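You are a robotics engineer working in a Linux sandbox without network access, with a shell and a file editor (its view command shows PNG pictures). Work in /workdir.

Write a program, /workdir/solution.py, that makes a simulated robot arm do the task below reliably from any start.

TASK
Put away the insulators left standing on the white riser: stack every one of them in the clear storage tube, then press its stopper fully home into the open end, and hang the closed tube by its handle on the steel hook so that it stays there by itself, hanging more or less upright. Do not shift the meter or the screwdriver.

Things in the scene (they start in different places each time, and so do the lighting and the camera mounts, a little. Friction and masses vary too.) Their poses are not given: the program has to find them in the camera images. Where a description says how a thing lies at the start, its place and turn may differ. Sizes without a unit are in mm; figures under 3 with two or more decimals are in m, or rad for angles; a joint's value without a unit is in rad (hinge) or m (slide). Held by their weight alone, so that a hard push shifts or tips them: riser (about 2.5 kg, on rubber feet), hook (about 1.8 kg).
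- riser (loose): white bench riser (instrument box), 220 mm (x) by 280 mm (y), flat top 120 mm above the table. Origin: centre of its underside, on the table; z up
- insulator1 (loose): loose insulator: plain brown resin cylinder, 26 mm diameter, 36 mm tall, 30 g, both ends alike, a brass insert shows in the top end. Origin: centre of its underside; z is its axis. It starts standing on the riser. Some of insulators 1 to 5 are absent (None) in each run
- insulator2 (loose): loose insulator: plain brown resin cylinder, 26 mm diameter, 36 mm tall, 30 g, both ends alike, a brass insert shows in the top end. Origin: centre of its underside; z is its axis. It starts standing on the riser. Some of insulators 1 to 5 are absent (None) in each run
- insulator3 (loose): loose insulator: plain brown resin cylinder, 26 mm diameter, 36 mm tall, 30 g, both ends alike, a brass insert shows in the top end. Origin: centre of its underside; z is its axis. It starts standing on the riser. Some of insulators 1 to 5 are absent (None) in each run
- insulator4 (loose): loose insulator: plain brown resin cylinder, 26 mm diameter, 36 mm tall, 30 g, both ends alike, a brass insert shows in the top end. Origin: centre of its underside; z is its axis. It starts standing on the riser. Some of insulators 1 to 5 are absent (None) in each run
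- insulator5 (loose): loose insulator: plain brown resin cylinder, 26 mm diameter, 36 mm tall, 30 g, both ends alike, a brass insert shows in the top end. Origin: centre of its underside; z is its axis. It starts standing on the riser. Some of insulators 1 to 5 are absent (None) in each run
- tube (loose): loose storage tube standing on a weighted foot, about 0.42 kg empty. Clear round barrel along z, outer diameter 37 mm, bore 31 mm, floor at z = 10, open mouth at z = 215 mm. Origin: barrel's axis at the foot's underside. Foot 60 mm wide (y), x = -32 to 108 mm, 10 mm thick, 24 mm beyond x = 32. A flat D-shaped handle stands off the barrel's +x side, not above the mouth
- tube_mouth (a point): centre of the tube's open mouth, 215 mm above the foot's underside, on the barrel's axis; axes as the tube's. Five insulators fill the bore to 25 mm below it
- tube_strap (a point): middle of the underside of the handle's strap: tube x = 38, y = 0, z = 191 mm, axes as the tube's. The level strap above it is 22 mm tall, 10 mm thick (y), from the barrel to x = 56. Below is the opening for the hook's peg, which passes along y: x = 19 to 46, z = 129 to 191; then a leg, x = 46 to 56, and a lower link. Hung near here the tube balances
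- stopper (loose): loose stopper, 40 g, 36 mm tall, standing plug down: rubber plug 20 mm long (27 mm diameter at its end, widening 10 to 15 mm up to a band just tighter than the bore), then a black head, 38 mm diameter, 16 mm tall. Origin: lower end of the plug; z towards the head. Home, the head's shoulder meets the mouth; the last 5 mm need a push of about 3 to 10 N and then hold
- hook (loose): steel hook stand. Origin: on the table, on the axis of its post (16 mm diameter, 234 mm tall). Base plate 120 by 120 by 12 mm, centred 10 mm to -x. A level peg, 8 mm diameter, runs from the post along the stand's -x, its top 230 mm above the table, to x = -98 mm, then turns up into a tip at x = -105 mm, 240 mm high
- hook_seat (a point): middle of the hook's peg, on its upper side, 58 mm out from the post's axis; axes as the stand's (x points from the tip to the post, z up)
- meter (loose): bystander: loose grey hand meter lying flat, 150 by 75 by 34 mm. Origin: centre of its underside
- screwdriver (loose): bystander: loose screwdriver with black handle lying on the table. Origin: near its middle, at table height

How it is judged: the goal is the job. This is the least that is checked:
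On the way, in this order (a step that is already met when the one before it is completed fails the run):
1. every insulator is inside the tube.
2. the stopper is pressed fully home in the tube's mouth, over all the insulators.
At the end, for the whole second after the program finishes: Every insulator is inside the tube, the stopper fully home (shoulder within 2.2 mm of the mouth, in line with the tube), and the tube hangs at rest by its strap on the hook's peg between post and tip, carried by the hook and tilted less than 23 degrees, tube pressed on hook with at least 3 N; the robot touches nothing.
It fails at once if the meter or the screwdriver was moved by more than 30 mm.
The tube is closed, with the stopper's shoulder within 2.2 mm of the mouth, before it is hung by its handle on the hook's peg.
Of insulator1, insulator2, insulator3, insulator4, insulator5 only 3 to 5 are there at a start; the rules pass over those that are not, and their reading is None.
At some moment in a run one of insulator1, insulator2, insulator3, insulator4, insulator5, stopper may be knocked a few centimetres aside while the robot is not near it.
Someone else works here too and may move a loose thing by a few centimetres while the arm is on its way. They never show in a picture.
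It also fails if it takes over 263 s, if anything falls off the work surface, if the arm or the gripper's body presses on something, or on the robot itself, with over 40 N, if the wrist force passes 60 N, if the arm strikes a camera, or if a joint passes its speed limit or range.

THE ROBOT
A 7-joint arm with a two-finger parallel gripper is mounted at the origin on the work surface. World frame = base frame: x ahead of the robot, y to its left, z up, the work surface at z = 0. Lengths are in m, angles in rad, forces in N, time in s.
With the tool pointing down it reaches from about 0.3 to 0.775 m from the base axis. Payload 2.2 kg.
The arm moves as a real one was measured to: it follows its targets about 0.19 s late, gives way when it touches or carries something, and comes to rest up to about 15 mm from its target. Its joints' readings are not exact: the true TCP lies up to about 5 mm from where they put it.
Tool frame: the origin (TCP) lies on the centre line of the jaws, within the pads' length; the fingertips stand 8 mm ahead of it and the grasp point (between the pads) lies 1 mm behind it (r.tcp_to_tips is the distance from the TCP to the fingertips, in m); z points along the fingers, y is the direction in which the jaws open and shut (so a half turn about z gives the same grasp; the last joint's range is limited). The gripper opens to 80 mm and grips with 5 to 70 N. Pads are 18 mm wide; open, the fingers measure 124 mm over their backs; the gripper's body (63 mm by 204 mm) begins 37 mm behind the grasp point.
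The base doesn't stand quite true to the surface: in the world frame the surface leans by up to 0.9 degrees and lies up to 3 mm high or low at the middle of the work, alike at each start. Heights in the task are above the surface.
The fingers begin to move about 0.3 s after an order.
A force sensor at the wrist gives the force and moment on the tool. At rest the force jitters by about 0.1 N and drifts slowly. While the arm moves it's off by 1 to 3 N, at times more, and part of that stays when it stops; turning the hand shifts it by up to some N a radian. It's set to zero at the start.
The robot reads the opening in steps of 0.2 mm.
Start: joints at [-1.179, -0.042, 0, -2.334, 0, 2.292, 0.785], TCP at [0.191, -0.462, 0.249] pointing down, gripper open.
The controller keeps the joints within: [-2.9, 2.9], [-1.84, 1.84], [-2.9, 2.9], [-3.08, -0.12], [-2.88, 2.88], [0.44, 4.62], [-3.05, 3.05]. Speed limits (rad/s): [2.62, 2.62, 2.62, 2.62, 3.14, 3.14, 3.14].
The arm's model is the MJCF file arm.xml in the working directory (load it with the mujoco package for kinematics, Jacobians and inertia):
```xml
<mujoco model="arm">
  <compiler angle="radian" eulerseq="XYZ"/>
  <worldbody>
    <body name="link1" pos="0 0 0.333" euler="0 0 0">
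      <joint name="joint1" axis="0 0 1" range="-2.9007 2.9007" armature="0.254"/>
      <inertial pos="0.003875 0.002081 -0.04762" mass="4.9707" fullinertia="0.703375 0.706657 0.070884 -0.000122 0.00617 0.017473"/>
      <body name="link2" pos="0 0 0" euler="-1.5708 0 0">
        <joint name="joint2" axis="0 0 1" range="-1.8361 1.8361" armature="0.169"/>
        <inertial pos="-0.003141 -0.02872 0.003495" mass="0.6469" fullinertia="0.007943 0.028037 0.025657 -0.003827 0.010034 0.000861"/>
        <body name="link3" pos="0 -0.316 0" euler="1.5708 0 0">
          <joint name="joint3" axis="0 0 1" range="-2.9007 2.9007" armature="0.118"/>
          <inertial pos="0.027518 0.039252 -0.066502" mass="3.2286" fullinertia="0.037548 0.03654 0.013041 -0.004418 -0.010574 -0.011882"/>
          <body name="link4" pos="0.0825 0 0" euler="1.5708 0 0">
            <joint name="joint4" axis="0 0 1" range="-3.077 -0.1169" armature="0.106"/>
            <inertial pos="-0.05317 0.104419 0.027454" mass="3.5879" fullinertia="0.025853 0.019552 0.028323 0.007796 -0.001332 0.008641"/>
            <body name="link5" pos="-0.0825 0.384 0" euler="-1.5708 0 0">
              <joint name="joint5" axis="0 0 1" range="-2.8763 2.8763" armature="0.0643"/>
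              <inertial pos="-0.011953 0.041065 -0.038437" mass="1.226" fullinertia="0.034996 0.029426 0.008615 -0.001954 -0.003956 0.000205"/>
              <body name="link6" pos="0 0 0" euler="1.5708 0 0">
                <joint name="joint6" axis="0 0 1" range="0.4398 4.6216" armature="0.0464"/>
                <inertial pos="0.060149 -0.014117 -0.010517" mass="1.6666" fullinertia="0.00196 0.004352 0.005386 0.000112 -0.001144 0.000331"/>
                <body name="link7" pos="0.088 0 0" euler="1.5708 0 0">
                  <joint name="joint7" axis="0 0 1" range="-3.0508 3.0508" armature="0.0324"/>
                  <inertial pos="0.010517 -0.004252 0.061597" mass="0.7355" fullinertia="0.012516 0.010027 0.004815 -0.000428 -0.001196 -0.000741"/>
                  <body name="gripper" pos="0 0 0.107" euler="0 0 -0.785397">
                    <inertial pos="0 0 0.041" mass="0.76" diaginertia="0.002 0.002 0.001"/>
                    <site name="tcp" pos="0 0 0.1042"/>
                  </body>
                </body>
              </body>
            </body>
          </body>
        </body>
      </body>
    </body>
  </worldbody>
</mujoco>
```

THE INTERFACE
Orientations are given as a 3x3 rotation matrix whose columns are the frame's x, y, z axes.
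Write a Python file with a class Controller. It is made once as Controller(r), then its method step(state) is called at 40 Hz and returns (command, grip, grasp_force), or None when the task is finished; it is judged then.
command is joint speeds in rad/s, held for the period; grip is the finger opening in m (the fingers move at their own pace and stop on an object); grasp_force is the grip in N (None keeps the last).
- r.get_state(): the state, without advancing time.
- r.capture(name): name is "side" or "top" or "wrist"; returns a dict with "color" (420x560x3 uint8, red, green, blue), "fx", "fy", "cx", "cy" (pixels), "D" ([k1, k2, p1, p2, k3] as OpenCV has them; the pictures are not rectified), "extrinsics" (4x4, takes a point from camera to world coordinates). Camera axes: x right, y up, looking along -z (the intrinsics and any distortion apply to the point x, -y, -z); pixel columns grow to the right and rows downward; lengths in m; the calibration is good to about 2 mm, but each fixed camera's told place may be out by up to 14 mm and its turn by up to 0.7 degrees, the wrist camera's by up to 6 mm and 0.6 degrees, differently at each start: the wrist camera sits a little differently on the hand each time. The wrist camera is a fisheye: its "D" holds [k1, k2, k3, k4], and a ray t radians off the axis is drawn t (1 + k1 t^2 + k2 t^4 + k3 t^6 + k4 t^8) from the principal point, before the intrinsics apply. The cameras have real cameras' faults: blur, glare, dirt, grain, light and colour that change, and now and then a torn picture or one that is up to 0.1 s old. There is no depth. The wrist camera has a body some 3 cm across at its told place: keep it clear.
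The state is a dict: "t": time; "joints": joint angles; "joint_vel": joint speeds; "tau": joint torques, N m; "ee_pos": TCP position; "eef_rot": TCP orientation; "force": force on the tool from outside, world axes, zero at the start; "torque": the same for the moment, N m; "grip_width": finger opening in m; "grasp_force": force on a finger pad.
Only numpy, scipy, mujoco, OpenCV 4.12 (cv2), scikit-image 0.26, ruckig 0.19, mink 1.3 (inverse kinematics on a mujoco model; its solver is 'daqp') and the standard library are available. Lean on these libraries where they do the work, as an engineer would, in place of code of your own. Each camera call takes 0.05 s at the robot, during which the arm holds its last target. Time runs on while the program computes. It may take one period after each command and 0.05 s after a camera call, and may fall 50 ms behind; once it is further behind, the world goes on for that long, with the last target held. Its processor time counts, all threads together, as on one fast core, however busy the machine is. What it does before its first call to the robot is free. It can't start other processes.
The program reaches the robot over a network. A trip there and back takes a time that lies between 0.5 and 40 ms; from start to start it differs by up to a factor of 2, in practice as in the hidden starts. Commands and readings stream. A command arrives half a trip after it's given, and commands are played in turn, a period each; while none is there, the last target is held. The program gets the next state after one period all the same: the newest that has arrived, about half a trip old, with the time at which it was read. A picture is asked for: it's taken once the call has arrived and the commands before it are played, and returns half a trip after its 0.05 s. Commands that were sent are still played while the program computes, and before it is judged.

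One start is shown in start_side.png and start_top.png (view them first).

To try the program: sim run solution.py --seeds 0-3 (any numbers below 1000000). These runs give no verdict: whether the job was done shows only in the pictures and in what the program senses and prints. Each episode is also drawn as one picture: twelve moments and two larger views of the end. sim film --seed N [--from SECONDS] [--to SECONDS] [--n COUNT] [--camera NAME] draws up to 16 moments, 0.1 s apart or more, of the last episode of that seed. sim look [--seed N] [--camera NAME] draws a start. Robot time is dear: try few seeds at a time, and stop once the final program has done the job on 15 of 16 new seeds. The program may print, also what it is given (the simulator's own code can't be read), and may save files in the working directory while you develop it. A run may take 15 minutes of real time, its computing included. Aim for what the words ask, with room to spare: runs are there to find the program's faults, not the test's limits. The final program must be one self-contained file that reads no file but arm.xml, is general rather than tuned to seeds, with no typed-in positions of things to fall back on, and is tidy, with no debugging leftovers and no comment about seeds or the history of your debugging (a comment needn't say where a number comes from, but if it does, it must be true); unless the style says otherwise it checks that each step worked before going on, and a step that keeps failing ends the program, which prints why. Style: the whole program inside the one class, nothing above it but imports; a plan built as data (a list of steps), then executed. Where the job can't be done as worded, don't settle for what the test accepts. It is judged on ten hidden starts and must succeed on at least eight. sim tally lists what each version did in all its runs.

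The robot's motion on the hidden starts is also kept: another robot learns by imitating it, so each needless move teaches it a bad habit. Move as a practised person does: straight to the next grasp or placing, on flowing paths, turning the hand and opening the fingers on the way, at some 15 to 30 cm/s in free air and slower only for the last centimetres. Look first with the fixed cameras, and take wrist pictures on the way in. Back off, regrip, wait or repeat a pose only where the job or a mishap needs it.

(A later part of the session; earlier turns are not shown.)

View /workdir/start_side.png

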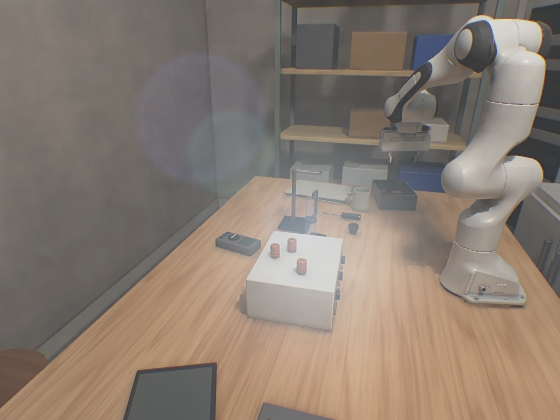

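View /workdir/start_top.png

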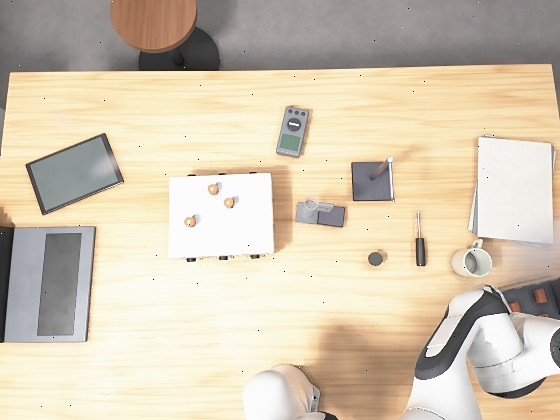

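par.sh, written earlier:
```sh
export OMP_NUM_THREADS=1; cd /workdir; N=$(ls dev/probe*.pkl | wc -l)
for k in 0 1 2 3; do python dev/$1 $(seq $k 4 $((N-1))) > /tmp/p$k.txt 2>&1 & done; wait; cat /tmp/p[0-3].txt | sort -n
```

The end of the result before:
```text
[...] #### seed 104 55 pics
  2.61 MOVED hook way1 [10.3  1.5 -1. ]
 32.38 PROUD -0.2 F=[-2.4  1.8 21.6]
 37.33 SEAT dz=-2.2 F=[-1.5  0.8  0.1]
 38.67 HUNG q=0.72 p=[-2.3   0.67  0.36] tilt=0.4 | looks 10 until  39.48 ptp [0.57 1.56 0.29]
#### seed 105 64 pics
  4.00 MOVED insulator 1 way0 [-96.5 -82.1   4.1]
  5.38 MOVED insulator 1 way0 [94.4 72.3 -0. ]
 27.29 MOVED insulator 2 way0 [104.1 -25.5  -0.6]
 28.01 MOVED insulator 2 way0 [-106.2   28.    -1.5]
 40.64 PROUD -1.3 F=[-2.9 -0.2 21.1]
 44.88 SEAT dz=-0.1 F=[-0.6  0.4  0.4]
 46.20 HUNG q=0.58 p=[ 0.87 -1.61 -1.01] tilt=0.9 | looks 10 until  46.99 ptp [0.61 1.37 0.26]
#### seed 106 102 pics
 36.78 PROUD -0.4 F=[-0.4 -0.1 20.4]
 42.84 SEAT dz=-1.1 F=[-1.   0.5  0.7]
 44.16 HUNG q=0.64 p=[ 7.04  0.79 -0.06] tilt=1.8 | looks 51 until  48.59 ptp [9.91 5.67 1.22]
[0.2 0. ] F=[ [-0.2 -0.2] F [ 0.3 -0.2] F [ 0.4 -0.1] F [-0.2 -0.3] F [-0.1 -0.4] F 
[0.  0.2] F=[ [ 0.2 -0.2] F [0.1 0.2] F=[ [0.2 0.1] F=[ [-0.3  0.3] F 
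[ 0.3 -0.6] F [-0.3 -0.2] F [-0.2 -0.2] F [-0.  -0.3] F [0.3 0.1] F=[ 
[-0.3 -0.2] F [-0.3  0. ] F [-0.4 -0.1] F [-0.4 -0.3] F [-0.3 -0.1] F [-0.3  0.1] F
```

```bash
cd /workdir && python dev/ev.py 105 2 8 | cut -c1-100; python dev/ev.py 105 26 30 | cut -c1-100;  python dev/ev.py 103 1 9 | grep -v "weak [th]" | cut -c1-100
```

```text
  2.42 PIC 3 wrist v=0.254
  2.42      weak riser None
  2.42      weak insulator None
  2.42      weak hook q=0.51 sh=1.00 L=352
  2.52      weak hook q=0.40 sh=1.00 L=390
  2.52      weak hook q=0.51 sh=1.00 L=343
  2.60      weak tube q=0.50 sh=1.00 L=243
  2.70      weak tube q=0.48 sh=1.00 L=338
  2.73      weak stopper q=0.33 sh=1.00 L=53
  2.75    tube q=0.72 sh=1.00 L=246 sur=4.0 lag=-35 d=[-3.  -5.2  4.2 -0. ]
  2.75    hook q=0.80 sh=1.00 L=369 sur=4.1 lag=-34 d=[-1.6  0.  -4.   0.1]
  2.75    stopper q=0.87 sh=1.00 L=53 sur=0.1 lag=-33 d=[ 0.1  0.3  0.  -0. ]
  2.75 stroke [-3.7 -4.9 -1.  -6.6 -0.6  1.1]
  3.18 PIC 4 wrist v=0.268
  3.18      weak insulator None
  3.18      weak hook q=0.43 sh=0.84 L=320
  3.26      weak hook q=0.42 sh=0.75 L=368
  3.28      weak hook q=0.38 sh=0.85 L=408
  3.31      weak hook q=0.44 sh=0.74 L=359
  3.33      weak hook q=0.41 sh=0.85 L=407
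  3.36      weak tube q=0.41 sh=1.00 L=447
  3.36    tube q=0.52 sh=1.00 L=420 sur=0.8 lag=-11 d=[-0.  -1.4  0.2 -0. ]
  3.36    stopper q=0.87 sh=1.00 L=68 sur=0.7 lag=-11 d=[-0.3 -0.3  0.   0. ]
  3.36    hook q=0.67 sh=0.85 L=332 sur=2.2 lag=-13 d=[-0.2 -0.4  4.4  0. ]
  3.36 stroke [ 0.1 -1.7 -1.6 -4.1  1.2 -2.3]
  3.92 PIC 5 wrist v=0.275
  3.92      weak insulator None
  3.95      weak insulator None
  3.95      weak insulator q=0.00 sh=0.50 L=28
  3.95      weak insulator None
  3.98      weak tube q=0.43 sh=1.00 L=381
  4.00    stopper q=0.86 sh=1.00 L=62 sur=0.4 lag=-9 d=[-0.1 -0.6  0.   0. ]
  4.00    tube q=0.74 sh=1.00 L=396 sur=0.7 lag=-18 d=[-0.5 -0.6  2.4  0. ]
  4.00    insulator 1 q=0.87 sh=0.38 L=21 sur=238.1 lag=-18 d=[0. 0. 0. 0.] REJECT
  4.00 MOVED insulator 1 way0 [-96.5 -82.1   4.1]
  4.00    insulator 1 q=0.87 sh=0.38 L=21 sur=0.1 lag=-17 d=[1.6 9.4 0.  0. ]
  4.00 stroke [-96.1 -73.5  -0.7   1.    0.6   0.5]
  4.69 PIC 6 wrist v=0.182
  4.69      weak tube q=0.48 sh=0.58 L=161
  4.72    stopper q=0.84 sh=0.75 L=40 sur=0.3 lag=-5 d=[ 0.2 -0.5  0.   0. ]
  4.72    tube q=0.84 sh=0.62 L=200 sur=1.1 lag=-9 d=[-0.5 -0.6  3.5  0.1]
  4.72    insulator 1 q=0.96 sh=0.76 L=52 sur=0.2 lag=-8 d=[-0.5  0.7  0.  -0. ]
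  4.72    riser q=0.95 sh=0.82 L=333 sur=1.4 lag=-11 d=[-1.9 -2.3  2.4 -0. ]
  4.72 stroke [-1.8  0.3 -1.1 -2.8  0.4 -0.3]
  5.33 PIC 7 wrist v=0.092
  5.33      weak insulator q=0.67 sh=1.00 L=108
  5.36      weak insulator q=0.00 sh=0.81 L=78
  5.38      weak insulator q=0.00 sh=0.64 L=64
  5.38      weak insulator q=0.00 sh=0.74 L=77
  5.38    insulator 1 q=0.75 sh=0.50 L=49 sur=481.2 lag=0 d=[0. 0. 0. 0.] REJECT
  5.38 MOVED insulator 1 way0 [94.4 72.3 -0. ]
  5.38    insulator 1 q=0.75 sh=0.50 L=49 sur=0.0 lag=1 d=[-0.4 -0.6  0.  -0. ]
  5.38 stroke [94.2 71.3  0.5 -1.  -0.7 -1. ]
  6.69 PIC 8 wrist v=0.076
  6.69      weak insulator q=0.60 sh=1.00 L=108
  6.69      weak insulator q=0.61 sh=1.00 L=107
  6.72      weak insulator q=0.00 sh=0.60 L=62
  6.72      weak insulator q=0.00 sh=1.00 L=110
  6.72      weak insulator q=0.00 sh=1.00 L=110
  6.72    insulator 1 q=0.60 sh=1.00 L=108 sur=0.9 lag=-11 d=[-3.  -3.3  0.   0. ]
  6.72 stroke [-2.9 -3.2  0.2  0.6 -0.4  0. ]
  6.91 PIC 9 wrist v=0.004
  6.91    insulator 1 q=0.78 sh=1.00 L=108 sur=0.4 lag=-1 d=[-0.9 -0.6  0.  -0. ]
  6.91 stroke [-0.9 -0.6  0.1  0.1 -0.6 -0.3]
  6.91 stroke [  0.2  -0.  -27.    0.2   0.2   0.3]
 26.01 PIC 35 wrist v=0.003
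 26.01    stopper q=0.93 sh=1.00 L=69 sur=0.2 lag=-0 d=[ 0.  0. -0.  0.]
 26.01    hook q=0.81 sh=1.00 L=561 sur=1.9 lag=-1 d=[-0.1  0.1 -0.2 -0. ]
 26.01    tube q=0.71 sh=0.93 L=413 sur=0.7 lag=-1 d=[ 0.1 -0.   1.1 -0. ]
 26.01 === pick
 27.22 PIC 36 wrist v=0.270
 27.22      weak insulator None
 27.24      weak insulator q=0.57 sh=0.50 L=28
 27.24      weak insulator q=0.00 sh=0.31 L=18
 27.29      weak stopper q=0.66 sh=0.30 L=19
 27.29    tube q=0.61 sh=1.00 L=432 sur=2.3 lag=0 d=[-0.   0.  -0.4  0. ]
 27.29    hook q=0.78 sh=0.70 L=355 sur=3.8 lag=4 d=[-0.   0.1  0.2 -0. ]
 27.29    insulator 2 q=0.68 sh=0.43 L=23 sur=562.3 lag=4 d=[0. 0. 0. 0.] REJECT
 27.29 MOVED insulator 2 way0 [104.1 -25.5  -0.6]
 27.29    insulator 2 q=0.68 sh=0.43 L=23 sur=0.0 lag=4 d=[ 0.9 -3.6 -0.  -0. ]
 27.29 stroke [105.  -29.5   1.2  -1.3   0.2  -0.7]
 27.96 PIC 37 wrist v=0.265
 27.96      weak insulator q=0.00 sh=1.00 L=71
 28.01    tube q=0.82 sh=0.73 L=259 sur=0.3 lag=-1 d=[ 0.   0.  -0.3  0. ]
 28.01    insulator 2 q=0.91 sh=0.74 L=48 sur=381.9 lag=-1 d=[0. 0. 0. 0.] REJECT
 28.01 MOVED insulator 2 way0 [-106.2   28.    -1.5]
 28.01    insulator 2 q=0.91 sh=0.74 L=48 sur=0.0 lag=-1 d=[ 0.3  0.1  0.  -0. ]
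 28.01 stroke [-105.9   28.5   -1.2    1.5   -0.     0.6]
 29.25 PIC 38 wrist v=0.077
 29.25    riser q=0.88 sh=0.71 L=288 sur=0.8 lag=8 d=[-0.1 -0.2  0.2  0. ]
 29.25    insulator 2 q=0.72 sh=1.00 L=107 sur=0.3 lag=7 d=[ 1.4  0.9 -0.  -0. ]
 29.25 stroke [ 1.2  0.9 -0.  -0.3 -0.1  0. ]
 29.25 stroke [  0.2   0.1 -27.    0.3   0.3   0.4]
  1.97 PIC 2 wrist v=0.265
  1.97      weak insulator None
  2.22      weak stopper q=0.00 sh=1.00 L=58
  2.24    stopper q=0.87 sh=1.00 L=60 sur=6.5 lag=-44 d=[  0.  -11.1  -0.   -0. ]
  2.24    tube q=0.85 sh=0.89 L=230 sur=2.8 lag=-46 d=[ 2.2 -1.7 -2.3 -0.1]
  2.24    hook q=0.79 sh=1.00 L=357 sur=1.4 lag=-51 d=[ 0.8 -1.1  5.5 -0.1]
  2.24 stroke [  3.8 -12.8  -1.6  -2.3  -1.5 -10. ]
  2.73 PIC 3 wrist v=0.270
  2.73      weak insulator None
  3.01      weak stopper q=0.25 sh=1.00 L=53
  3.03    stopper q=0.94 sh=1.00 L=53 sur=1.7 lag=-27 d=[-0.4 -3.7  0.   0. ]
  3.03    tube q=0.75 sh=1.00 L=315 sur=1.4 lag=-31 d=[ 1.  -1.4  2.5  0. ]
  3.03    hook q=0.69 sh=1.00 L=482 sur=1.9 lag=-35 d=[-0.7 -0.1  4.7  0. ]
  3.03    insulator 3 q=0.98 sh=0.71 L=40 sur=289.9 lag=-35 d=[0. 0. 0. 0.] REJECT
  3.03 MOVED insulator 3 way0 [ 32.3 -82.5   1.1]
  3.03    insulator 3 q=0.98 sh=0.71 L=40 sur=0.1 lag=-34 d=[3.7 9.8 0.  0. ]
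  3.03 stroke [ 36.  -77.8   1.1  -2.4   2.   -0.1]
  3.48 PIC 4 wrist v=0.226
  3.73    stopper q=0.83 sh=1.00 L=65 sur=1.1 lag=-12 d=[ 0.5 -2.3  0.   0. ]
  3.73    hook q=0.67 sh=0.61 L=272 sur=3.0 lag=-10 d=[ 0.8 -1.1 -0.5  0. ]
  3.73    insulator 3 q=0.85 sh=1.00 L=64 sur=0.0 lag=-10 d=[-0.1 -0.2  0.  -0. ]
  3.73    riser q=0.74 sh=0.81 L=327 sur=1.4 lag=-10 d=[ 0.1 -1.8 -0.6  0. ]
  3.73    tube q=0.58 sh=1.00 L=415 sur=2.1 lag=-14 d=[-0.6  0.  -9.5  0. ]
  3.73 stroke [ 1.7 -2.1 -0.2 -3.1  2.4  3.7]
  4.02 PIC 5 wrist v=0.179
  4.02      weak insulator None
  4.02    insulator 3 q=0.74 sh=1.00 L=99 sur=0.4 lag=3 d=[-1.3 -1.5 -0.   0. ]
  4.02    insulator 5 q=0.73 sh=1.00 L=99 sur=0.1 lag=3 d=[-0.6 -0.5 -0.   0. ]
  4.02 stroke [-1.4 -1.5  0.   0.1  0.5 -0.6]
  4.02 stroke [  0.4  -0.1 -27.    0.3   0.    0.3]
  5.13 PIC 6 wrist v=0.000
  5.13    pads q=0.98 sh=1.00 L=40 sur=0.4 lag=0 d=[ 0.2 -0.  -0.1]
  5.13    held q=0.62 sh=0.60 L=83 sur=0.3 lag=0 d=[-0.5  0.   0. ]
  5.13 === drop_in
  5.83 PIC 7 wrist v=0.307
  6.00      weak stopper None
  6.00    tube q=0.55 sh=1.00 L=580 sur=13.0 lag=38 d=[ 0.2 -2.9 -1.8 -0.1]
  6.00 stroke [-0.  -3.1 -1.3 -0.6  1.4  2.3]
  6.47 PIC 8 wrist v=0.072
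  6.57    tube q=0.68 sh=0.96 L=375 sur=59.8 lag=0 d=[0. 0. 0. 0.] REJECT
  6.57 MOVED tube way0 [  0.3 -16.2  -0. ]
  6.57    tube q=0.68 sh=0.96 L=375 sur=0.4 lag=2 d=[-0.6 -0.5  0.5 -0. ]
  6.57 stroke [ -0.4 -16.8  -0.    1.4  -1.2   0.1]
  6.93 PIC 9 wrist v=0.075
  6.93    tube q=0.58 sh=0.93 L=374 sur=5.3 lag=1 d=[ 0.2 -0.2 11.1  0.1]
  6.93 stroke [ 0.2  0.1  0.9 -2.4  0.3 -0.1]
  7.28 PIC 10 wrist v=0.005
  7.28    tube q=0.64 sh=0.93 L=373 sur=2.1 lag=3 d=[ 0.  -0.5  5.3  0. ]
  7.28 stroke [ 0.1 -0.3  0.4 -1.5  0.  -0.1]
  7.28 stroke [  0.4  -0.1 -31.    0.3  -0.1   0.5]
  7.88 ENTRY track [0.2 0. ] F=[-0.1  0.1  0.1]
  8.06 PIC 11 top
  8.08      weak insulator q=0.00 sh=1.00 L=35
  8.11      weak stopper None
  8.11    insulator 4 q=0.92 sh=1.00 L=38 sur=0.0 lag=3 d=[-0.  -0.1  0.  -0. ]
  8.11    insulator 2 q=0.91 sh=1.00 L=37 sur=0.0 lag=3 d=[-0.  -0.1  0.  -0. ]
  8.11    insulator 1 q=0.89 sh=1.00 L=38 sur=0.1 lag=3 d=[-0.  -0.1  0.  -0. ]
  8.11    riser q=0.81 sh=0.80 L=315 sur=0.3 lag=3 d=[-0.   0.2 -0.1 -0. ]
  8.11    insulator 5 q=0.84 sh=1.00 L=36 sur=967.9 lag=3 d=[0. 0. 0. 0.] REJECT
  8.11 MOVED insulator 5 way0 [-37.7  68.6   0.1]
  8.11    insulator 5 q=0.84 sh=1.00 L=36 sur=0.0 lag=3 d=[ 0.3  0.2  0.  -0. ]
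  8.38 PIC 12 wrist v=0.003
  8.45    tube q=0.63 sh=0.98 L=456 sur=1.9 lag=-1 d=[ 0.2  0.2  9.4 -0. ]
  8.45    stopper q=0.77 sh=1.00 L=70 sur=0.9 lag=-1 d=[0.1 1.  0.  0.1]
  8.45    hook q=0.84 sh=0.98 L=615 sur=11.4 lag=-0 d=[-0.8 -1.  11.2  0.3]
  8.45 === pick
```

```bash
cd /workdir && cat > /tmp/e.py <<'E'
import sys; sys.path.insert(0,'dev')
import edit
from edit import *
meth('recognise','''
    def recognise(self, picture, name, wanted):
        """A thing's match where it was or, if that place is in view and empty, anywhere near."""
        thing, solids = self.things[name], self.solids(picture, name)
        starts = [self.pose(name)]
        match = self.fit(picture, thing.kind, *starts[0], solids)
        if not match or match.share < (0.35 if wanted else 0.6) or (match.length < 30 and not wanted):
            return None
        if not self.convincing(match, thing.kind, 0.1 if wanted or not self.settled(name) else 0.0):
            if thing.kind not in self.PIECES:
                reach = 0.064
            else:
                reach = 0.112 if match.share > 0.7 and not self.convincing(match, thing.kind) else 0.016
            found = yield from self.search(picture, name, solids, reach)
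            if found and found.quality > match.quality + 0.06:
                match = found
                starts.append((found.R, found.p))
        if picture.camera == "wrist" and not self.settled(name):
            match = yield from self.vote(picture, name, match, starts, solids)
        return match if self.convincing(match, thing.kind) else None
''')
meth('search','''
    def search(self, picture, name, solids, reach):
        """The best match for a thing within reach of where it was."""
        kind = self.things[name].kind
        R, p = self.pose(name)
        shifts = self.grid(reach, reach, 0.004)
        others = [self.pose(other)[1] for other in self.insulators() if other != name and kind.endswith("insulator")]
        for other in others:
            shifts = shifts[np.linalg.norm(p + shifts - other, axis=1) > 0.022]
        if kind in self.PIECES:
            shifts = shifts[self.over_riser(p + shifts) == self.over_riser(p)]
            shifts = shifts[~self.hidden(picture.p, p + shifts + [0, 0, 0.02], solids)]
        starts = []
        for turn in [0.0] if kind in self.ROUND else [0.0, -0.12, 0.12, -0.24, 0.24]:
            turned = R @ self.rotation([0, 0, turn])
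            outline = self.outline(picture, self.shapes[kind], turned, p, [])
            if len(outline.points) >= 10 and len(shifts):
                scores = self.scan(self.best_view(picture, kind, p), outline, turned, p, shifts)
                starts += [(scores[i], turned, p + shifts[i]) for i in self.peaks(shifts, scores, 4, 0.015)]
            yield from self.breathe()
        matches = []
        for _, turned, place in sorted(starts, key=lambda start: -start[0])[:4]:
            match = self.fit(picture, kind, turned, place, solids)
            if match and match.share > (0.6 if kind in self.PIECES else 0.35) and not self.covers(picture, match, others):
                matches.append(match)
                if self.convincing(match, kind, 0.2):
                    break
            yield from self.breathe()
        return max(matches, key=lambda match: match.quality, default=None)

    def covers(self, picture, match, places):
        """Whether a matched insulator is drawn over one that stands at any of the places."""
        own, *others = self.project(picture, np.array([match.p, *places]) + [0, 0, 0.018])
        return any(np.linalg.norm(other - own) < 1.3 * np.linalg.norm(match.pixels.std(0)) for other in others)
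''')
rep('''            if match and match.share > (0.6 if kind in self.PIECES else 0.35) and not self.covers(picture, match, others):
''','''            in_view = match and match.share > (0.6 if kind in self.PIECES else 0.35)
            if in_view and not self.covers(picture, match, others):
''')
rep('''                if all(np.linalg.norm(match.p - self.pose(other)[1]) > 0.024 for other in self.insulators()):
''','''                if not self.covers(picture, match, [self.pose(other)[1] for other in self.insulators()]):
''')
save()
E
python /tmp/e.py; cd dev; cat > t18.py <<'E'
from rp import *
# re-see every logged picture from its logged prior; list big jumps, and test shifted priors
from collections import Counter
rng=np.random.default_rng(0); res=Counter()
for sd in sys.argv[1:]:
    d=load(sd)
    for k,p in enumerate(d['pics']):
        if k<2 or p['shot']['color'].shape[0]<10 or 'tube' not in p['things'] or any(m[0]=='pads' for m in p['m']): continue
        def prep():
            c,pic=restore(d,k)
            for n in c.insulators():
                if c.pose(n)[1][2]<.05: c.x[c.things[n].index[3]]+=.12
            if p['cam']=='wrist': sp=np.linalg.norm(pic.twist[:3]); pic.blur=np.hypot(1,sp/.16); pic.sharp=sp<.065
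            return c,pic
        c,pic=prep()
        for n in c.insulators()+[q for q in c.things if q=='stopper']:
            c,pic=prep(); b=c.pose(n)[1]; m=drain(c.recognise(pic,n,True))
            if m and np.linalg.norm(m.p-b)>.02: print(sd,k,f"{p['t']:.1f}",p['cam'],n,'jump',((m.p-b)*1e3).round(),round(m.quality,2),round(m.share,2))
            if m and np.linalg.norm(m.p-b)<.004 and m.share>.95 and (p['cam']=='top' or np.linalg.norm((b-pic.hand[1])[:2])<.05):
                a=rng.uniform(0,6.28); i=c.things[n].index; c.x[i[:2]]+=rng.uniform(.02,.07)*np.array([np.cos(a),np.sin(a)])
                if n!='stopper' and (not c.over_riser(c.pose(n)[1]) or any(np.linalg.norm(c.pose(n)[1]-c.pose(o)[1])<.027 for o in c.insulators() if o!=n)): continue
                m=drain(c.recognise(pic,n,True)); res[p['cam'],'unseen' if not m else 'ok' if np.linalg.norm(m.p-b)<.006 else 'WRONG']+=1
print(dict(res))
E
for s in "103 12 102" "105 7 3" "104 106 10" "11 101 4"; do OMP_NUM_THREADS=1 python t18.py $s > /tmp/r_${s// /}.txt 2>&1 & done; wait; cat /tmp/r_*.txt; cd ..; bash dev/par.sh sv4.py | grep -v ok
```

```text
103 2 2.0 wrist stopper jump [ -5. -31.  -1.] 0.87 1.0
103 11 8.1 top insulator 5 jump [-38.  69.   0.] 0.84 1.0
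102 2 1.5 wrist stopper jump [-25.  -8.  -1.] 0.82 1.0
102 3 2.3 wrist stopper jump [-19.  18.  -4.] 0.64 1.0
102 15 10.6 wrist insulator 3 jump [35. 29.  0.] 0.71 1.0
{('wrist', 'WRONG'): 1, ('top', 'WRONG'): 2, ('top', 'ok'): 14, ('wrist', 'ok'): 13, ('wrist', 'unseen'): 2}
10 22 16.0 top insulator 2 jump [46. -8.  0.] 0.88 1.0
{('top', 'ok'): 17, ('wrist', 'ok'): 14, ('wrist', 'unseen'): 2}
105 2 1.7 wrist stopper jump [-18. -27.  -1.] 0.85 1.0
105 37 28.0 wrist insulator 2 jump [-106.   28.   -1.] 0.91 0.74
3 43 34.9 wrist stopper jump [-25.  79.  -0.] 0.78 1.0
3 48 37.0 wrist stopper jump [-26.  79.  -0.] 0.69 0.93
{('wrist', 'unseen'): 4, ('wrist', 'ok'): 13, ('top', 'ok'): 13, ('top', 'WRONG'): 2}
11 31 23.6 wrist insulator 2 jump [53. 13. -0.] 0.97 0.76
11 32 24.2 wrist insulator 2 jump [53. 12. -0.] 0.95 0.74
11 33 24.9 top insulator 2 jump [53. 13.  0.] 0.82 1.0
{('top', 'ok'): 15, ('wrist', 'ok'): 15}
```

```bash
cd /workdir/dev && sed -i "s/^print(dict(res))/print(dict(res)); L and sheet(L,3,'W'+sys.argv[1])/; s/res=Counter()/res=Counter(); L=[]/" t18.py && python - <<'E'
s=open('t18.py').read()
s=s.replace("'WRONG']+=1\n","'WRONG']+=1\n                if m and np.linalg.norm(m.p-b)>=.006: print('WRONG',sd,k,n,(m.p-b)*1e3,(c.pose(n)[1]-b)*1e3,m.quality); L.append(show(c,pic,m,W=100,txt=n))\n")
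open('t18.py','w').write(s)
E
for s in "103 12 102" "105 7 3"; do OMP_NUM_THREADS=1 python t18.py $s | grep WRONG & done; wait; python -c "
import cv2,numpy as np;cv2.imwrite('T.png',np.vstack([cv2.imread('W103.png'),cv2.imread('W105.png')]))"
```

View /workdir/dev/T.png

```text
WRONG 7 11 stopper [-31.48  -7.24  -0.42] [-35.07  -5.57  -0.5 ] 0.6011548565212715
WRONG 7 20 stopper [-32.14  -7.36  -1.41] [-30.65 -20.55  -0.41] 0.611931015237653
{('wrist', 'unseen'): 4, ('wrist', 'ok'): 13, ('top', 'ok'): 13, ('top', 'WRONG'): 2}
WRONG 103 5 insulator 3 [-38.87  69.07   0.27] [-21.89 -25.35  -0.19] 0.8330595492358351
WRONG 103 11 insulator 1 [-18.61 -92.66   0.82] [ 25.25 -60.58   0.86] 0.8374463155698103
WRONG 103 11 insulator 2 [-151.48   41.58   -0.33] [-44.33 -34.99  -0.34] 0.8366251079985711
{('wrist', 'WRONG'): 1, ('top', 'WRONG'): 2, ('top', 'ok'): 14, ('wrist', 'ok'): 13, ('wrist', 'unseen'): 2}
```

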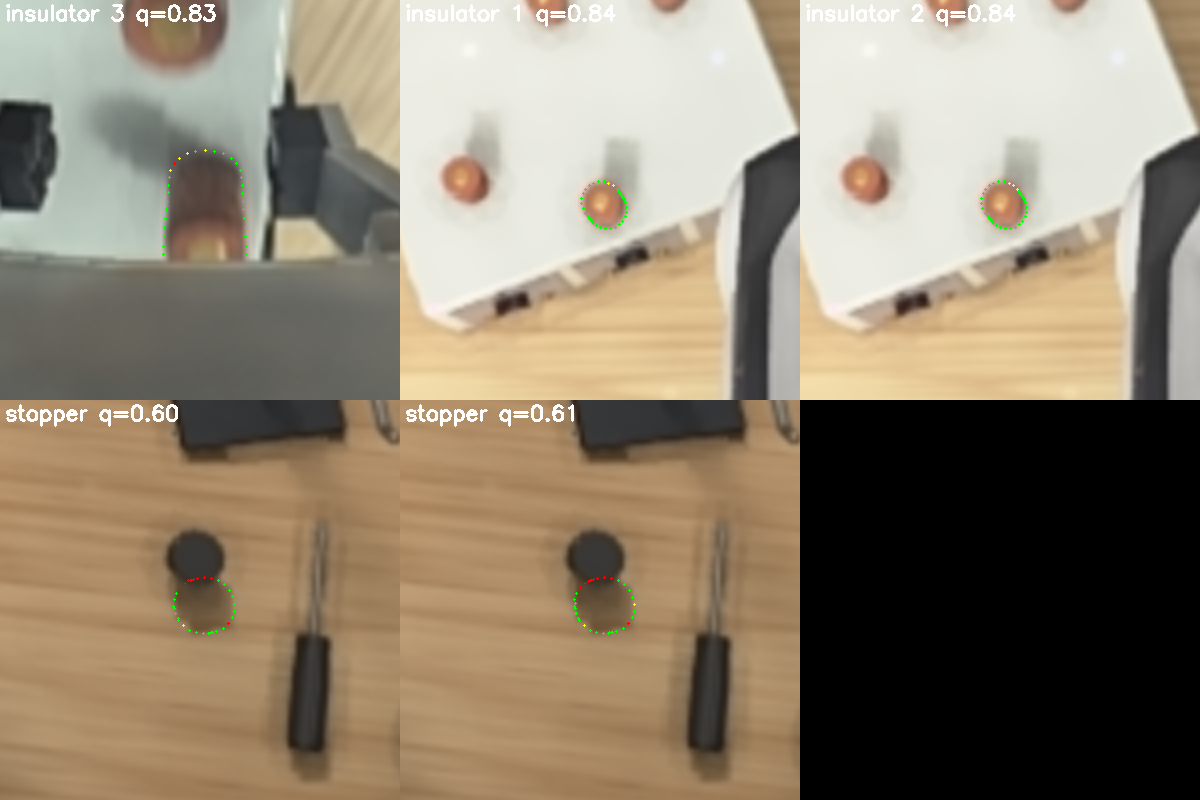

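```bash
cd /workdir && sed -i 's/return contrast\[0\] < -0.2 or contrast @ self.GREY_ON_WOOD > 0.1$/return contrast[0] < -0.6 or contrast @ self.GREY_ON_WOOD > 0.1/' solution.py && cd dev && cat > t8.py <<'E'
from rp import *
for sd in '1 13 2 3 4 5 6 7 8ok 9 10 11 12 101 102 211 103 104 105 106'.split():
  d=load(sd); out=[]
  for p in d['pics']:
    if p['shot']['color'].shape[0]<10: continue
    im=cv2.GaussianBlur(p['shot']['color'].astype(np.float32),(0,0),.6)
    for n,px,w,ok in p['m']:
      if n=='stopper':
        c=px.mean(0); nr=(px-c)/np.linalg.norm(px-c,axis=1)[:,None]; dep=max(2,.3*np.linalg.norm(px.std(0)))
        i,o=np.log(Controller.sample(im,np.array([px-dep*nr,px+2.5*nr]))+10); ct=np.median(i,0)-np.median(o,0); out.append([ct@Controller.GREY_ON_WOOD,-ct[0]])
  out=np.array(out); print(sd,out.min(0),int(((out[:,0]<.1)&(out[:,1]<.6)).sum()),'/',len(out),end=' | ')
E
python t8.py; echo; OMP_NUM_THREADS=1 python t18.py 105 7 3 | tail -2; cd ..; awk 'length>120' solution.py; python -m pyflakes solution.py 2>&1 | head; sed -n 215,560p solution.py
```

```text
1 [0.27 0.59] 0 / 25 | 13 [0.15 0.62] 0 / 16 | 2 [0.14 0.42] 0 / 16 | 3 [0.12 0.35] 0 / 27 | 4 [0.1  0.34] 1 / 13 | 5 [0.14 0.68] 0 / 18 | 6 [0.13 0.32] 0 / 12 | 7 [0.28 0.71] 0 / 29 | 8ok [0.06 0.71] 0 / 28 | 9 [0.09 0.41] 1 / 16 | 10 [0.24 0.78] 0 / 17 | 11 [0.08 0.54] 0 / 21 | 12 [0.15 0.75] 0 / 18 | 101 [0.1  0.35] 0 / 22 | 102 [0.05 0.33] 2 / 18 | 211 [0.16 0.43] 0 / 13 | 103 [0.1  0.41] 0 / 19 | 104 [0.04 0.21] 2 / 17 | 105 [0.11 0.77] 0 / 15 | 106 [-0.19  0.43] 0 / 18 | 
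3 48 37.0 wrist stopper jump [-26.  79.  -0.] 0.69 0.93
{('wrist', 'unseen'): 4, ('wrist', 'ok'): 13, ('top', 'ok'): 15}
        """Takes an insulator or the stopper from above."""
        if name not in self.things:
            return None
        kind = self.things[name].kind
        grasp = self.GRASPS[kind]
        rise = self.shapes[kind].cloud[:, 2].max() - grasp.height + self.r.tcp_to_tips + self.GATE
        behind = [-0.008 * (kind == "lying insulator"), 0, 0]      # leaves its future foot sticking out
        yaw = yield from self.pick_yaw(name, grasp)
        self.grip = grasp.opening

        def target(height=0.0):
            return self.hand_over(name, [0, 0, grasp.height + height], yaw, behind)

        problem = yield from self.approach(name, lambda: target(rise), 0.004, onward=rise)
        if problem:
            return problem
        down = self.stroke_to(target(), 0.07)
        if (yield from self.guard(down + self.DELAY - self.FINGER_DELAY, 5.0)):
            yield from self.back_off(rise + 0.02)
            return "the fingers met something on the way down"
        if not (yield from self.close_fingers(grasp)):
            yield from self.back_off(rise + 0.02)
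            return "the fingers did not close on it"

        picture = yield from self.snap()
        R, p = self.hand()
        x, _, z = (self.pose(name)[1] - p) @ R
        self.reset(self.HELD, [x, 0, z], [0.0012, 0.0002, 0.001])
        self.held, self.held_turn = kind, np.diag([1.0, -1, -1])
        del self.things[name]
        self.see_pads(picture)
        self.see_held(picture)
        if kind == "insulator" and not self.insulators():
            self.find_insulators(picture)

    def drop_in(self, name):
        """Lowers the held insulator into the mouth as far as the fingers allow and lets go."""
        if self.held != "insulator":
            return None
        yaw = self.drop_yaw(self.goal()[5])
        problem = yield from self.approach("tube", lambda: self.piece_over_mouth(self.GATE, yaw), 0.002)
        if not self.still_held():
            print(f"{self.now:.1f} s: {name} has slipped from the fingers.")
            return None
        depth = self.x[self.HELD][2] - self.r.tcp_to_tips - 0.004
        problem = problem or (yield from self.enter_mouth(depth, yaw))
        if problem:
            return problem
        self.grip = self.GRASPS["insulator"].opening
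        yield from self.until(self.now + 0.1)
        yield from self.watch_pieces()
        yield from self.open_fingers(self.grip)
        self.stacked += 1
        self.loosen("tube", 0.001)
        yield from self.look(["tube", "hook", "stopper"])

    def stand_up(self, name):
        """Sets the lying insulator in the fingers down on its end, on the riser."""
        if self.held != "lying insulator":
            return None
        yaw, spot = self.tipping_place()
        foot = self.x[self.HELD] + [-0.018, 0, -0.013]

        def over(height, point=(0, 0, 0), tilt=0.0):
            return self.hand_over("riser", spot + [0, 0, height + 0.013 * np.cos(self.TIPPING)], yaw, point, tilt)

        yield from self.until((yield from self.swing_to(over(0.07))) - 0.2)
        yield from self.until(self.stroke_to(over(0.02, foot, self.TIPPING), 0.1))
        yield from self.guard(self.stroke_to(over(0.0, foot, self.TIPPING), 0.04), 2.5)
        yield from self.open_fingers(0.05)
        yield from self.until(self.now + 0.3)
        yield from self.until(self.stroke([0, 0, 0.05, 0, 0, 0], 0.15) - 0.15)
        yield from self.until(self.stroke_to(over(0.1), 0.1))
        R, p = self.pose("riser")
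        self.add_thing(name, "insulator", *(p + R @ spot)[:2], 0.0, self.RISER_TOP)
        yield from self.look([name], name)

    def check_riser(self):
        """Makes sure that no insulator is still out; any that is goes into the plan."""
        if not self.insulators():
            top = self.photo("top")
            yield from self.see(top, ["riser"], "riser")
            self.find_insulators(top)
        if self.stacked + len(self.insulators()) < self.expected:
            yield from self.hunt()
        if self.insulators():
            self.plan[:0] = self.filling_steps()
            return "an insulator is still out"
        if self.stacked < self.expected:
            return "an insulator is lost"

    def press_stopper(self):
        """Enters the plug and pushes it home, the jaws already turned to suit the handle."""
        yaw = self.square_yaw(self.yaw_of("tube"), "tube")
        self.loosen("tube", 0.0005)
        problem = yield from self.approach("tube", lambda: self.piece_over_mouth(self.GATE, yaw), 0.0015)
        if not self.still_held():
            yield from self.find_stopper()
            self.plan.insert(0, (self.pick, "stopper"))
            return "the stopper has slipped from the fingers"
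        unloaded = self.force()
        problem = problem or (yield from self.enter_mouth(self.PLUG, yaw))
        if problem:
            return problem

        yield from self.until(self.end_time() - 0.1)
        self.touching = True
        for push in (20.0, 30.0, 38.0):
            self.lift_goal = -push
            deadline, firm = self.now + 1.5, 0
            while firm < 5 and self.now < deadline:
                resting = abs(self.twist()[2]) < 0.002
                firm = firm + 1 if resting and (self.force() - unloaded)[2] > 0.75 * push else 0
                yield
            proud = self.gap() + self.PLUG
            if firm >= 5 and proud < 0.002:
                break
        self.lift_goal = 0.0
        if firm < 5 or proud > 0.003:
            raise RuntimeError(f"the stopper stays {proud * 1000:.1f} mm proud under {push:.0f} N")
        yield from self.open_fingers(self.GRASPS["closed tube"].opening)
        self.touching = False
        self.things["tube"].kind = "closed tube"

    def take_tube(self):
        """Slides the open fingers from the stopper to the strap and grips it."""
        grasp = self.GRASPS["closed tube"]
        yaw = self.square_yaw(self.yaw_of("tube"), "tube", facing=False)
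        target = self.hand_over("tube", [self.STRAP[0], 0, grasp.height], yaw)
        across = self.stroke_to(np.r_[target[:2], self.goal()[2], target[3:]], 0.12)
        down = self.stroke_to(target, 0.08, across - 0.3)
        bumped = yield from self.guard(down + self.DELAY - self.FINGER_DELAY - 0.1, 7.0)
        if bumped or not (yield from self.close_fingers(grasp)):
            yield from self.back_off(0.05)
            self.loosen("tube", 0.005)
            yield from self.look(["tube"], "tube")
            return "the fingers did not close on the strap"
        (R, p), (R_tube, p_tube) = self.hand(), self.pose("tube")
        side = np.sign(R[:, 0] @ R_tube[:, 0])
        x, _, z = (p_tube - p) @ R
        self.reset(self.HELD, [x, 0, z], [0.001] * 3)
        self.held, self.held_turn = "closed tube", np.diag([side, -side, -1.0])
        del self.things["tube"]

    def hang_tube(self):
        """Threads the handle over the tip, sets the strap down on the peg and lets go."""
        self.lift_goal = self.TUBE_WEIGHT
        yaw = self.square_yaw(self.yaw_of("hook") + np.pi / 2, "hook", facing=False)
        entry, clear = self.TIP_X - 0.045, 0.028

        def target(along, height, contact=self.OPENING_X):
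            """Hand pose with the strap's underside, at tube x = contact, over the peg's line."""
            point = self.held_turn @ [contact, 0, self.STRAP[2]] + self.x[self.HELD]
            square = yaw + (self.yaw_of("hook") - yaw) % np.pi - np.pi / 2
            return self.hand_over("hook", [along, 0, self.SEAT[2] + height], square, point)

        def withdraw(reason):
            yield from self.until(self.stroke_to(target(entry - 0.01, clear), 0.1))
            self.loosen("hook", 0.005)
            self.things["hook"].votes[:] = 0.0
            return reason

        problem = yield from self.approach("hook", lambda: target(entry, clear), 0.005, lane=self.pose("hook")[0][:, 0])
        if not self.still_held():
            raise RuntimeError("the tube has slipped from the fingers")
        if problem:
            return problem
        along = self.stroke_to(target(self.SEAT[0], clear), 0.12)
        if (yield from self.guard(along - 0.3, 3.5)):
            return (yield from withdraw("the handle met the hook"))

        carrying = self.force(8)
        balance = np.interp(self.stacked, self.INSULATORS, self.BALANCE)
        down = self.stroke_to(target(self.SEAT[0], 0.0, balance), 0.05)
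        yield from self.until(down - 0.1)
        self.touching = True
        borne, sunk = 0, 0.0
        while borne < 4 and sunk < 0.007 and self.now < down + 2.0:
            self.lift_goal = -1.0 if self.now < down + 0.5 else -4.0
            borne = borne + 1 if (self.force() - carrying)[2] > 0.6 * self.TUBE_WEIGHT else 0
            yield
            sunk = self.goal()[2] - self.state["ee_pos"][2]
        if borne < 4 or abs(sunk) > 0.007:
            self.touching, self.lift_goal = False, self.TUBE_WEIGHT
            yield from self.until(self.stroke([0, 0, clear, 0, 0, 0], 0.08))
            return (yield from withdraw("the peg does not take the tube's weight"))

        self.hung = self.held_pose(*self.hand())
        self.lift_goal = 0.0
        yield from self.open_fingers(0.034)
        self.touching = False
        self.stroke([0, 0, 0.06, 0, 0, 0], 0.15)

    def check_hanging(self):
        """Sees that the tube has stayed upright on the peg, and waits if its foot still sways."""
        yield from self.until(self.end_time() + self.DELAY)
        picture = yield from self.snap()
        R, p = self.hung
        solids = self.solids(picture)
        tube = self.align(picture, self.shapes["closed tube"], R, p, [0.003] * 3 + [0.08] * 3,
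                          solids, p + R @ self.STRAP)
        if not self.convincing(tube, "tube", -0.1) or tube.R[2, 2] < np.cos(0.25):
            return "the tube is not seen hanging upright"
        solids += self.placed("closed tube", tube.R, tube.p)[2:]
        leans, deadline = deque(maxlen=10), self.now + 12.0
        while self.now < deadline:
            foot = self.align(picture, self.shapes["tube base"], tube.R, tube.p, [1e-4] * 3 + [0.05] * 3,
                              solids, tube.p + tube.R @ self.STRAP)
            if foot:
                leans.append((self.now, foot.R[:, 2] @ R[:, 0]))
            if len(leans) == leans.maxlen and self.amplitude(*np.transpose(leans)) < self.AT_REST:
                return None
            picture = yield from self.snap()
        return "the tube still swings"

    # ------------------------------------------------------------------ parts of steps

    def approach(self, name, target, tolerance, onward=0.0, lane=None):
        """Swings to target(), correcting it from wrist pictures of the named thing on the way.

        Returns as the hand is arriving, so that the next stroke flows on from this one.
        onward is how far the hand will then go straight down, which must stay clear too.
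        """
        end = yield from self.swing_to(target(), lane)
        planned = {n: self.pose(n)[1] for n in self.things}
        early = list(np.arange(end - 0.7, self.now + 0.45, -0.75))
        last_looks = unseen = 0
        while last_looks < 6 and unseen < 3:
            unsure = name == "tube" and not self.things[name].pinned
            moment = early.pop() if early else end - (0.05 if unsure else 0.2)
            if (yield from self.guard(moment, 12.0)):
                yield from self.back_off(0.03)
                return "the hand met something on the way"
            near = end - self.now < 0.3
            others = [n for n in self.things if n not in (name, "meter")
                      and (np.linalg.norm((planned[n] - planned[name])[:2]) < 0.11 if near else n in self.FACES)]
            names = sorted([name, *others], key=lambda n: (n != "riser" or name in self.FACES, n != name))
            seen = yield from self.look(names, name, until=0.0 if near else end - 0.35)
            change = np.linalg.norm((target() - self.goal())[:2])
            shifted = any(np.linalg.norm(self.pose(n)[1] - p) > 0.006 for n, p in planned.items())
            if shifted and not self.still_clear(name, target(), onward):
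                self.brake()
                return "the way is no longer clear"
            end = max(end, self.stroke_to(target(), 0.12))
            if near and name in seen and change < tolerance and (name != "tube" or self.things[name].pinned):
                return None
            if near:
                end = max(end, self.now + 0.2)
                last_looks, unseen = last_looks + 1, unseen + (name not in seen)
        if name in seen:
            return f"the {name} does not hold still"
        yield from self.look_again(name)
        return f"the {name} is not where it was"

    def look_again(self, name):
        """Rises for a wider view and searches afresh for a thing."""
        yield from self.back_off(0.07)
        picture = yield from self.snap()
        self.things[name].votes[:] = 0.0
        if name in (yield from self.see(picture, ["riser", name], name)):
            return
        if name in self.insulators():
            del self.things[name]
            self.find_insulators(picture, fallen=True)
        elif name == "stopper":
            yield from self.find_stopper()

    def find_stopper(self):
        """Searches the whole table for the stopper."""
        yield from self.stand_back()
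        self.things.pop("stopper", None)
        if not self.find(self.photo("top"), "stopper"):
            raise RuntimeError("the stopper is not seen standing anywhere")

    def hunt(self):
        """Seeks an insulator that has fallen over or off the riser, if need be along each of its sides."""
        self.find_insulators(self.photo("top"), fallen=True)
        R, p = self.pose("riser")
        sides = [p + R @ side for side in ([0.17, 0, 0], [-0.17, 0, 0], [0, 0.2, 0], [0, -0.2, 0])]
        for spot in sorted(sides, key=lambda side: np.linalg.norm(side - self.goal()[:3])):
            if self.insulators():
                return
            outward = np.arctan2(spot[1], spot[0])
            reach = np.clip(np.linalg.norm(spot[:2]) - self.mount[0, 3], 0.28, 0.72)
            view = np.r_[reach * np.cos(outward), reach * np.sin(outward), 0.19, 0, 0, outward]
            if self.clearance(view[None], self.hand_boxes(self.grip), self.obstacles()) < 0.02:
                view[2] = 0.28
            yield from self.until((yield from self.swing_to(view)))
            self.find_insulators((yield from self.snap()), fallen=True)

    def watch_pieces(self):
        """Follows the waiting pieces in a top picture, taken while the arm is out of its way."""
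        top = yield from self.snap("top")
        seen = yield from self.see(top, ["riser", *self.insulators(), "stopper"])
        for name in set(self.insulators()) - set(seen):
            shape = self.shapes[self.things[name].kind]
            if self.outline(top, shape, *self.pose(name), self.solids(top, name)).share > 0.9:
                known, missing = len(self.things), self.things.pop(name)
                self.find_insulators(top, fallen=True)
                if len(self.things) < known:
                    self.things[name] = missing

    def stand_back(self):
        """Draws the hand in towards the base, out of the top camera's way."""
        target = self.goal()
        target[:3] = np.r_[0.33 * target[:2] / np.linalg.norm(target[:2]), 0.33]
        yield from self.until((yield from self.swing_to(target)) + self.DELAY)

    def enter_mouth(self, depth, yaw):
        """Starts the held piece down to the given depth and returns once it is past the rim."""
        down = self.stroke_to(self.piece_over_mouth(-depth, yaw), 0.055)
        bumped = yield from self.guard(down + 0.3, 2.5, lambda: self.gap() < -0.007)
        if not bumped and self.gap() < -0.007:
            return None
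        self.brake()
        self.feel_rim()
        self.loosen("tube", 0.003)
        self.P[self.HELD, self.HELD] += np.square([0.0015, 0.0002, 0.001])
        yield from self.back_off(self.GATE + 0.01)
        self.see_held((yield from self.snap()))
        return "the piece met the rim"

    def feel_rim(self):
        """Corrects the filter's heights from the held piece standing on the rim."""
        gap = self.gap()
        if abs(gap) < 0.006:
            row = np.zeros(len(self.x))
            row[[self.things["tube"].index[3], self.PLANE[0], self.HELD[2]]] = 1.0
            row[self.JOINTS] = -self.kinematics(self.state["joints"])[2][2]
            gain = self.P @ row / (row @ self.P @ row + 0.0007 ** 2)
            self.x += gain * gap
            self.P -= np.outer(gain, row @ self.P)

    def still_held(self):
        """Whether the jaws still stand at the held thing's width; if not, it is written off."""
        if abs(self.state["grip_width"] - self.GRASPS[self.held].width) > 0.005:
            self.held = None
        return self.held is not None

    def close_fingers(self, grasp):
        """Closes the jaws. If they do not stop at the grasp's width, opens again and returns False."""
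        self.grip, self.grip_force = 0.0, grasp.force
        start = self.now
        while self.now < start + 2.0:
            yield
            widths = [s["grip_width"] for s in list(self.history)[-3:]]
```

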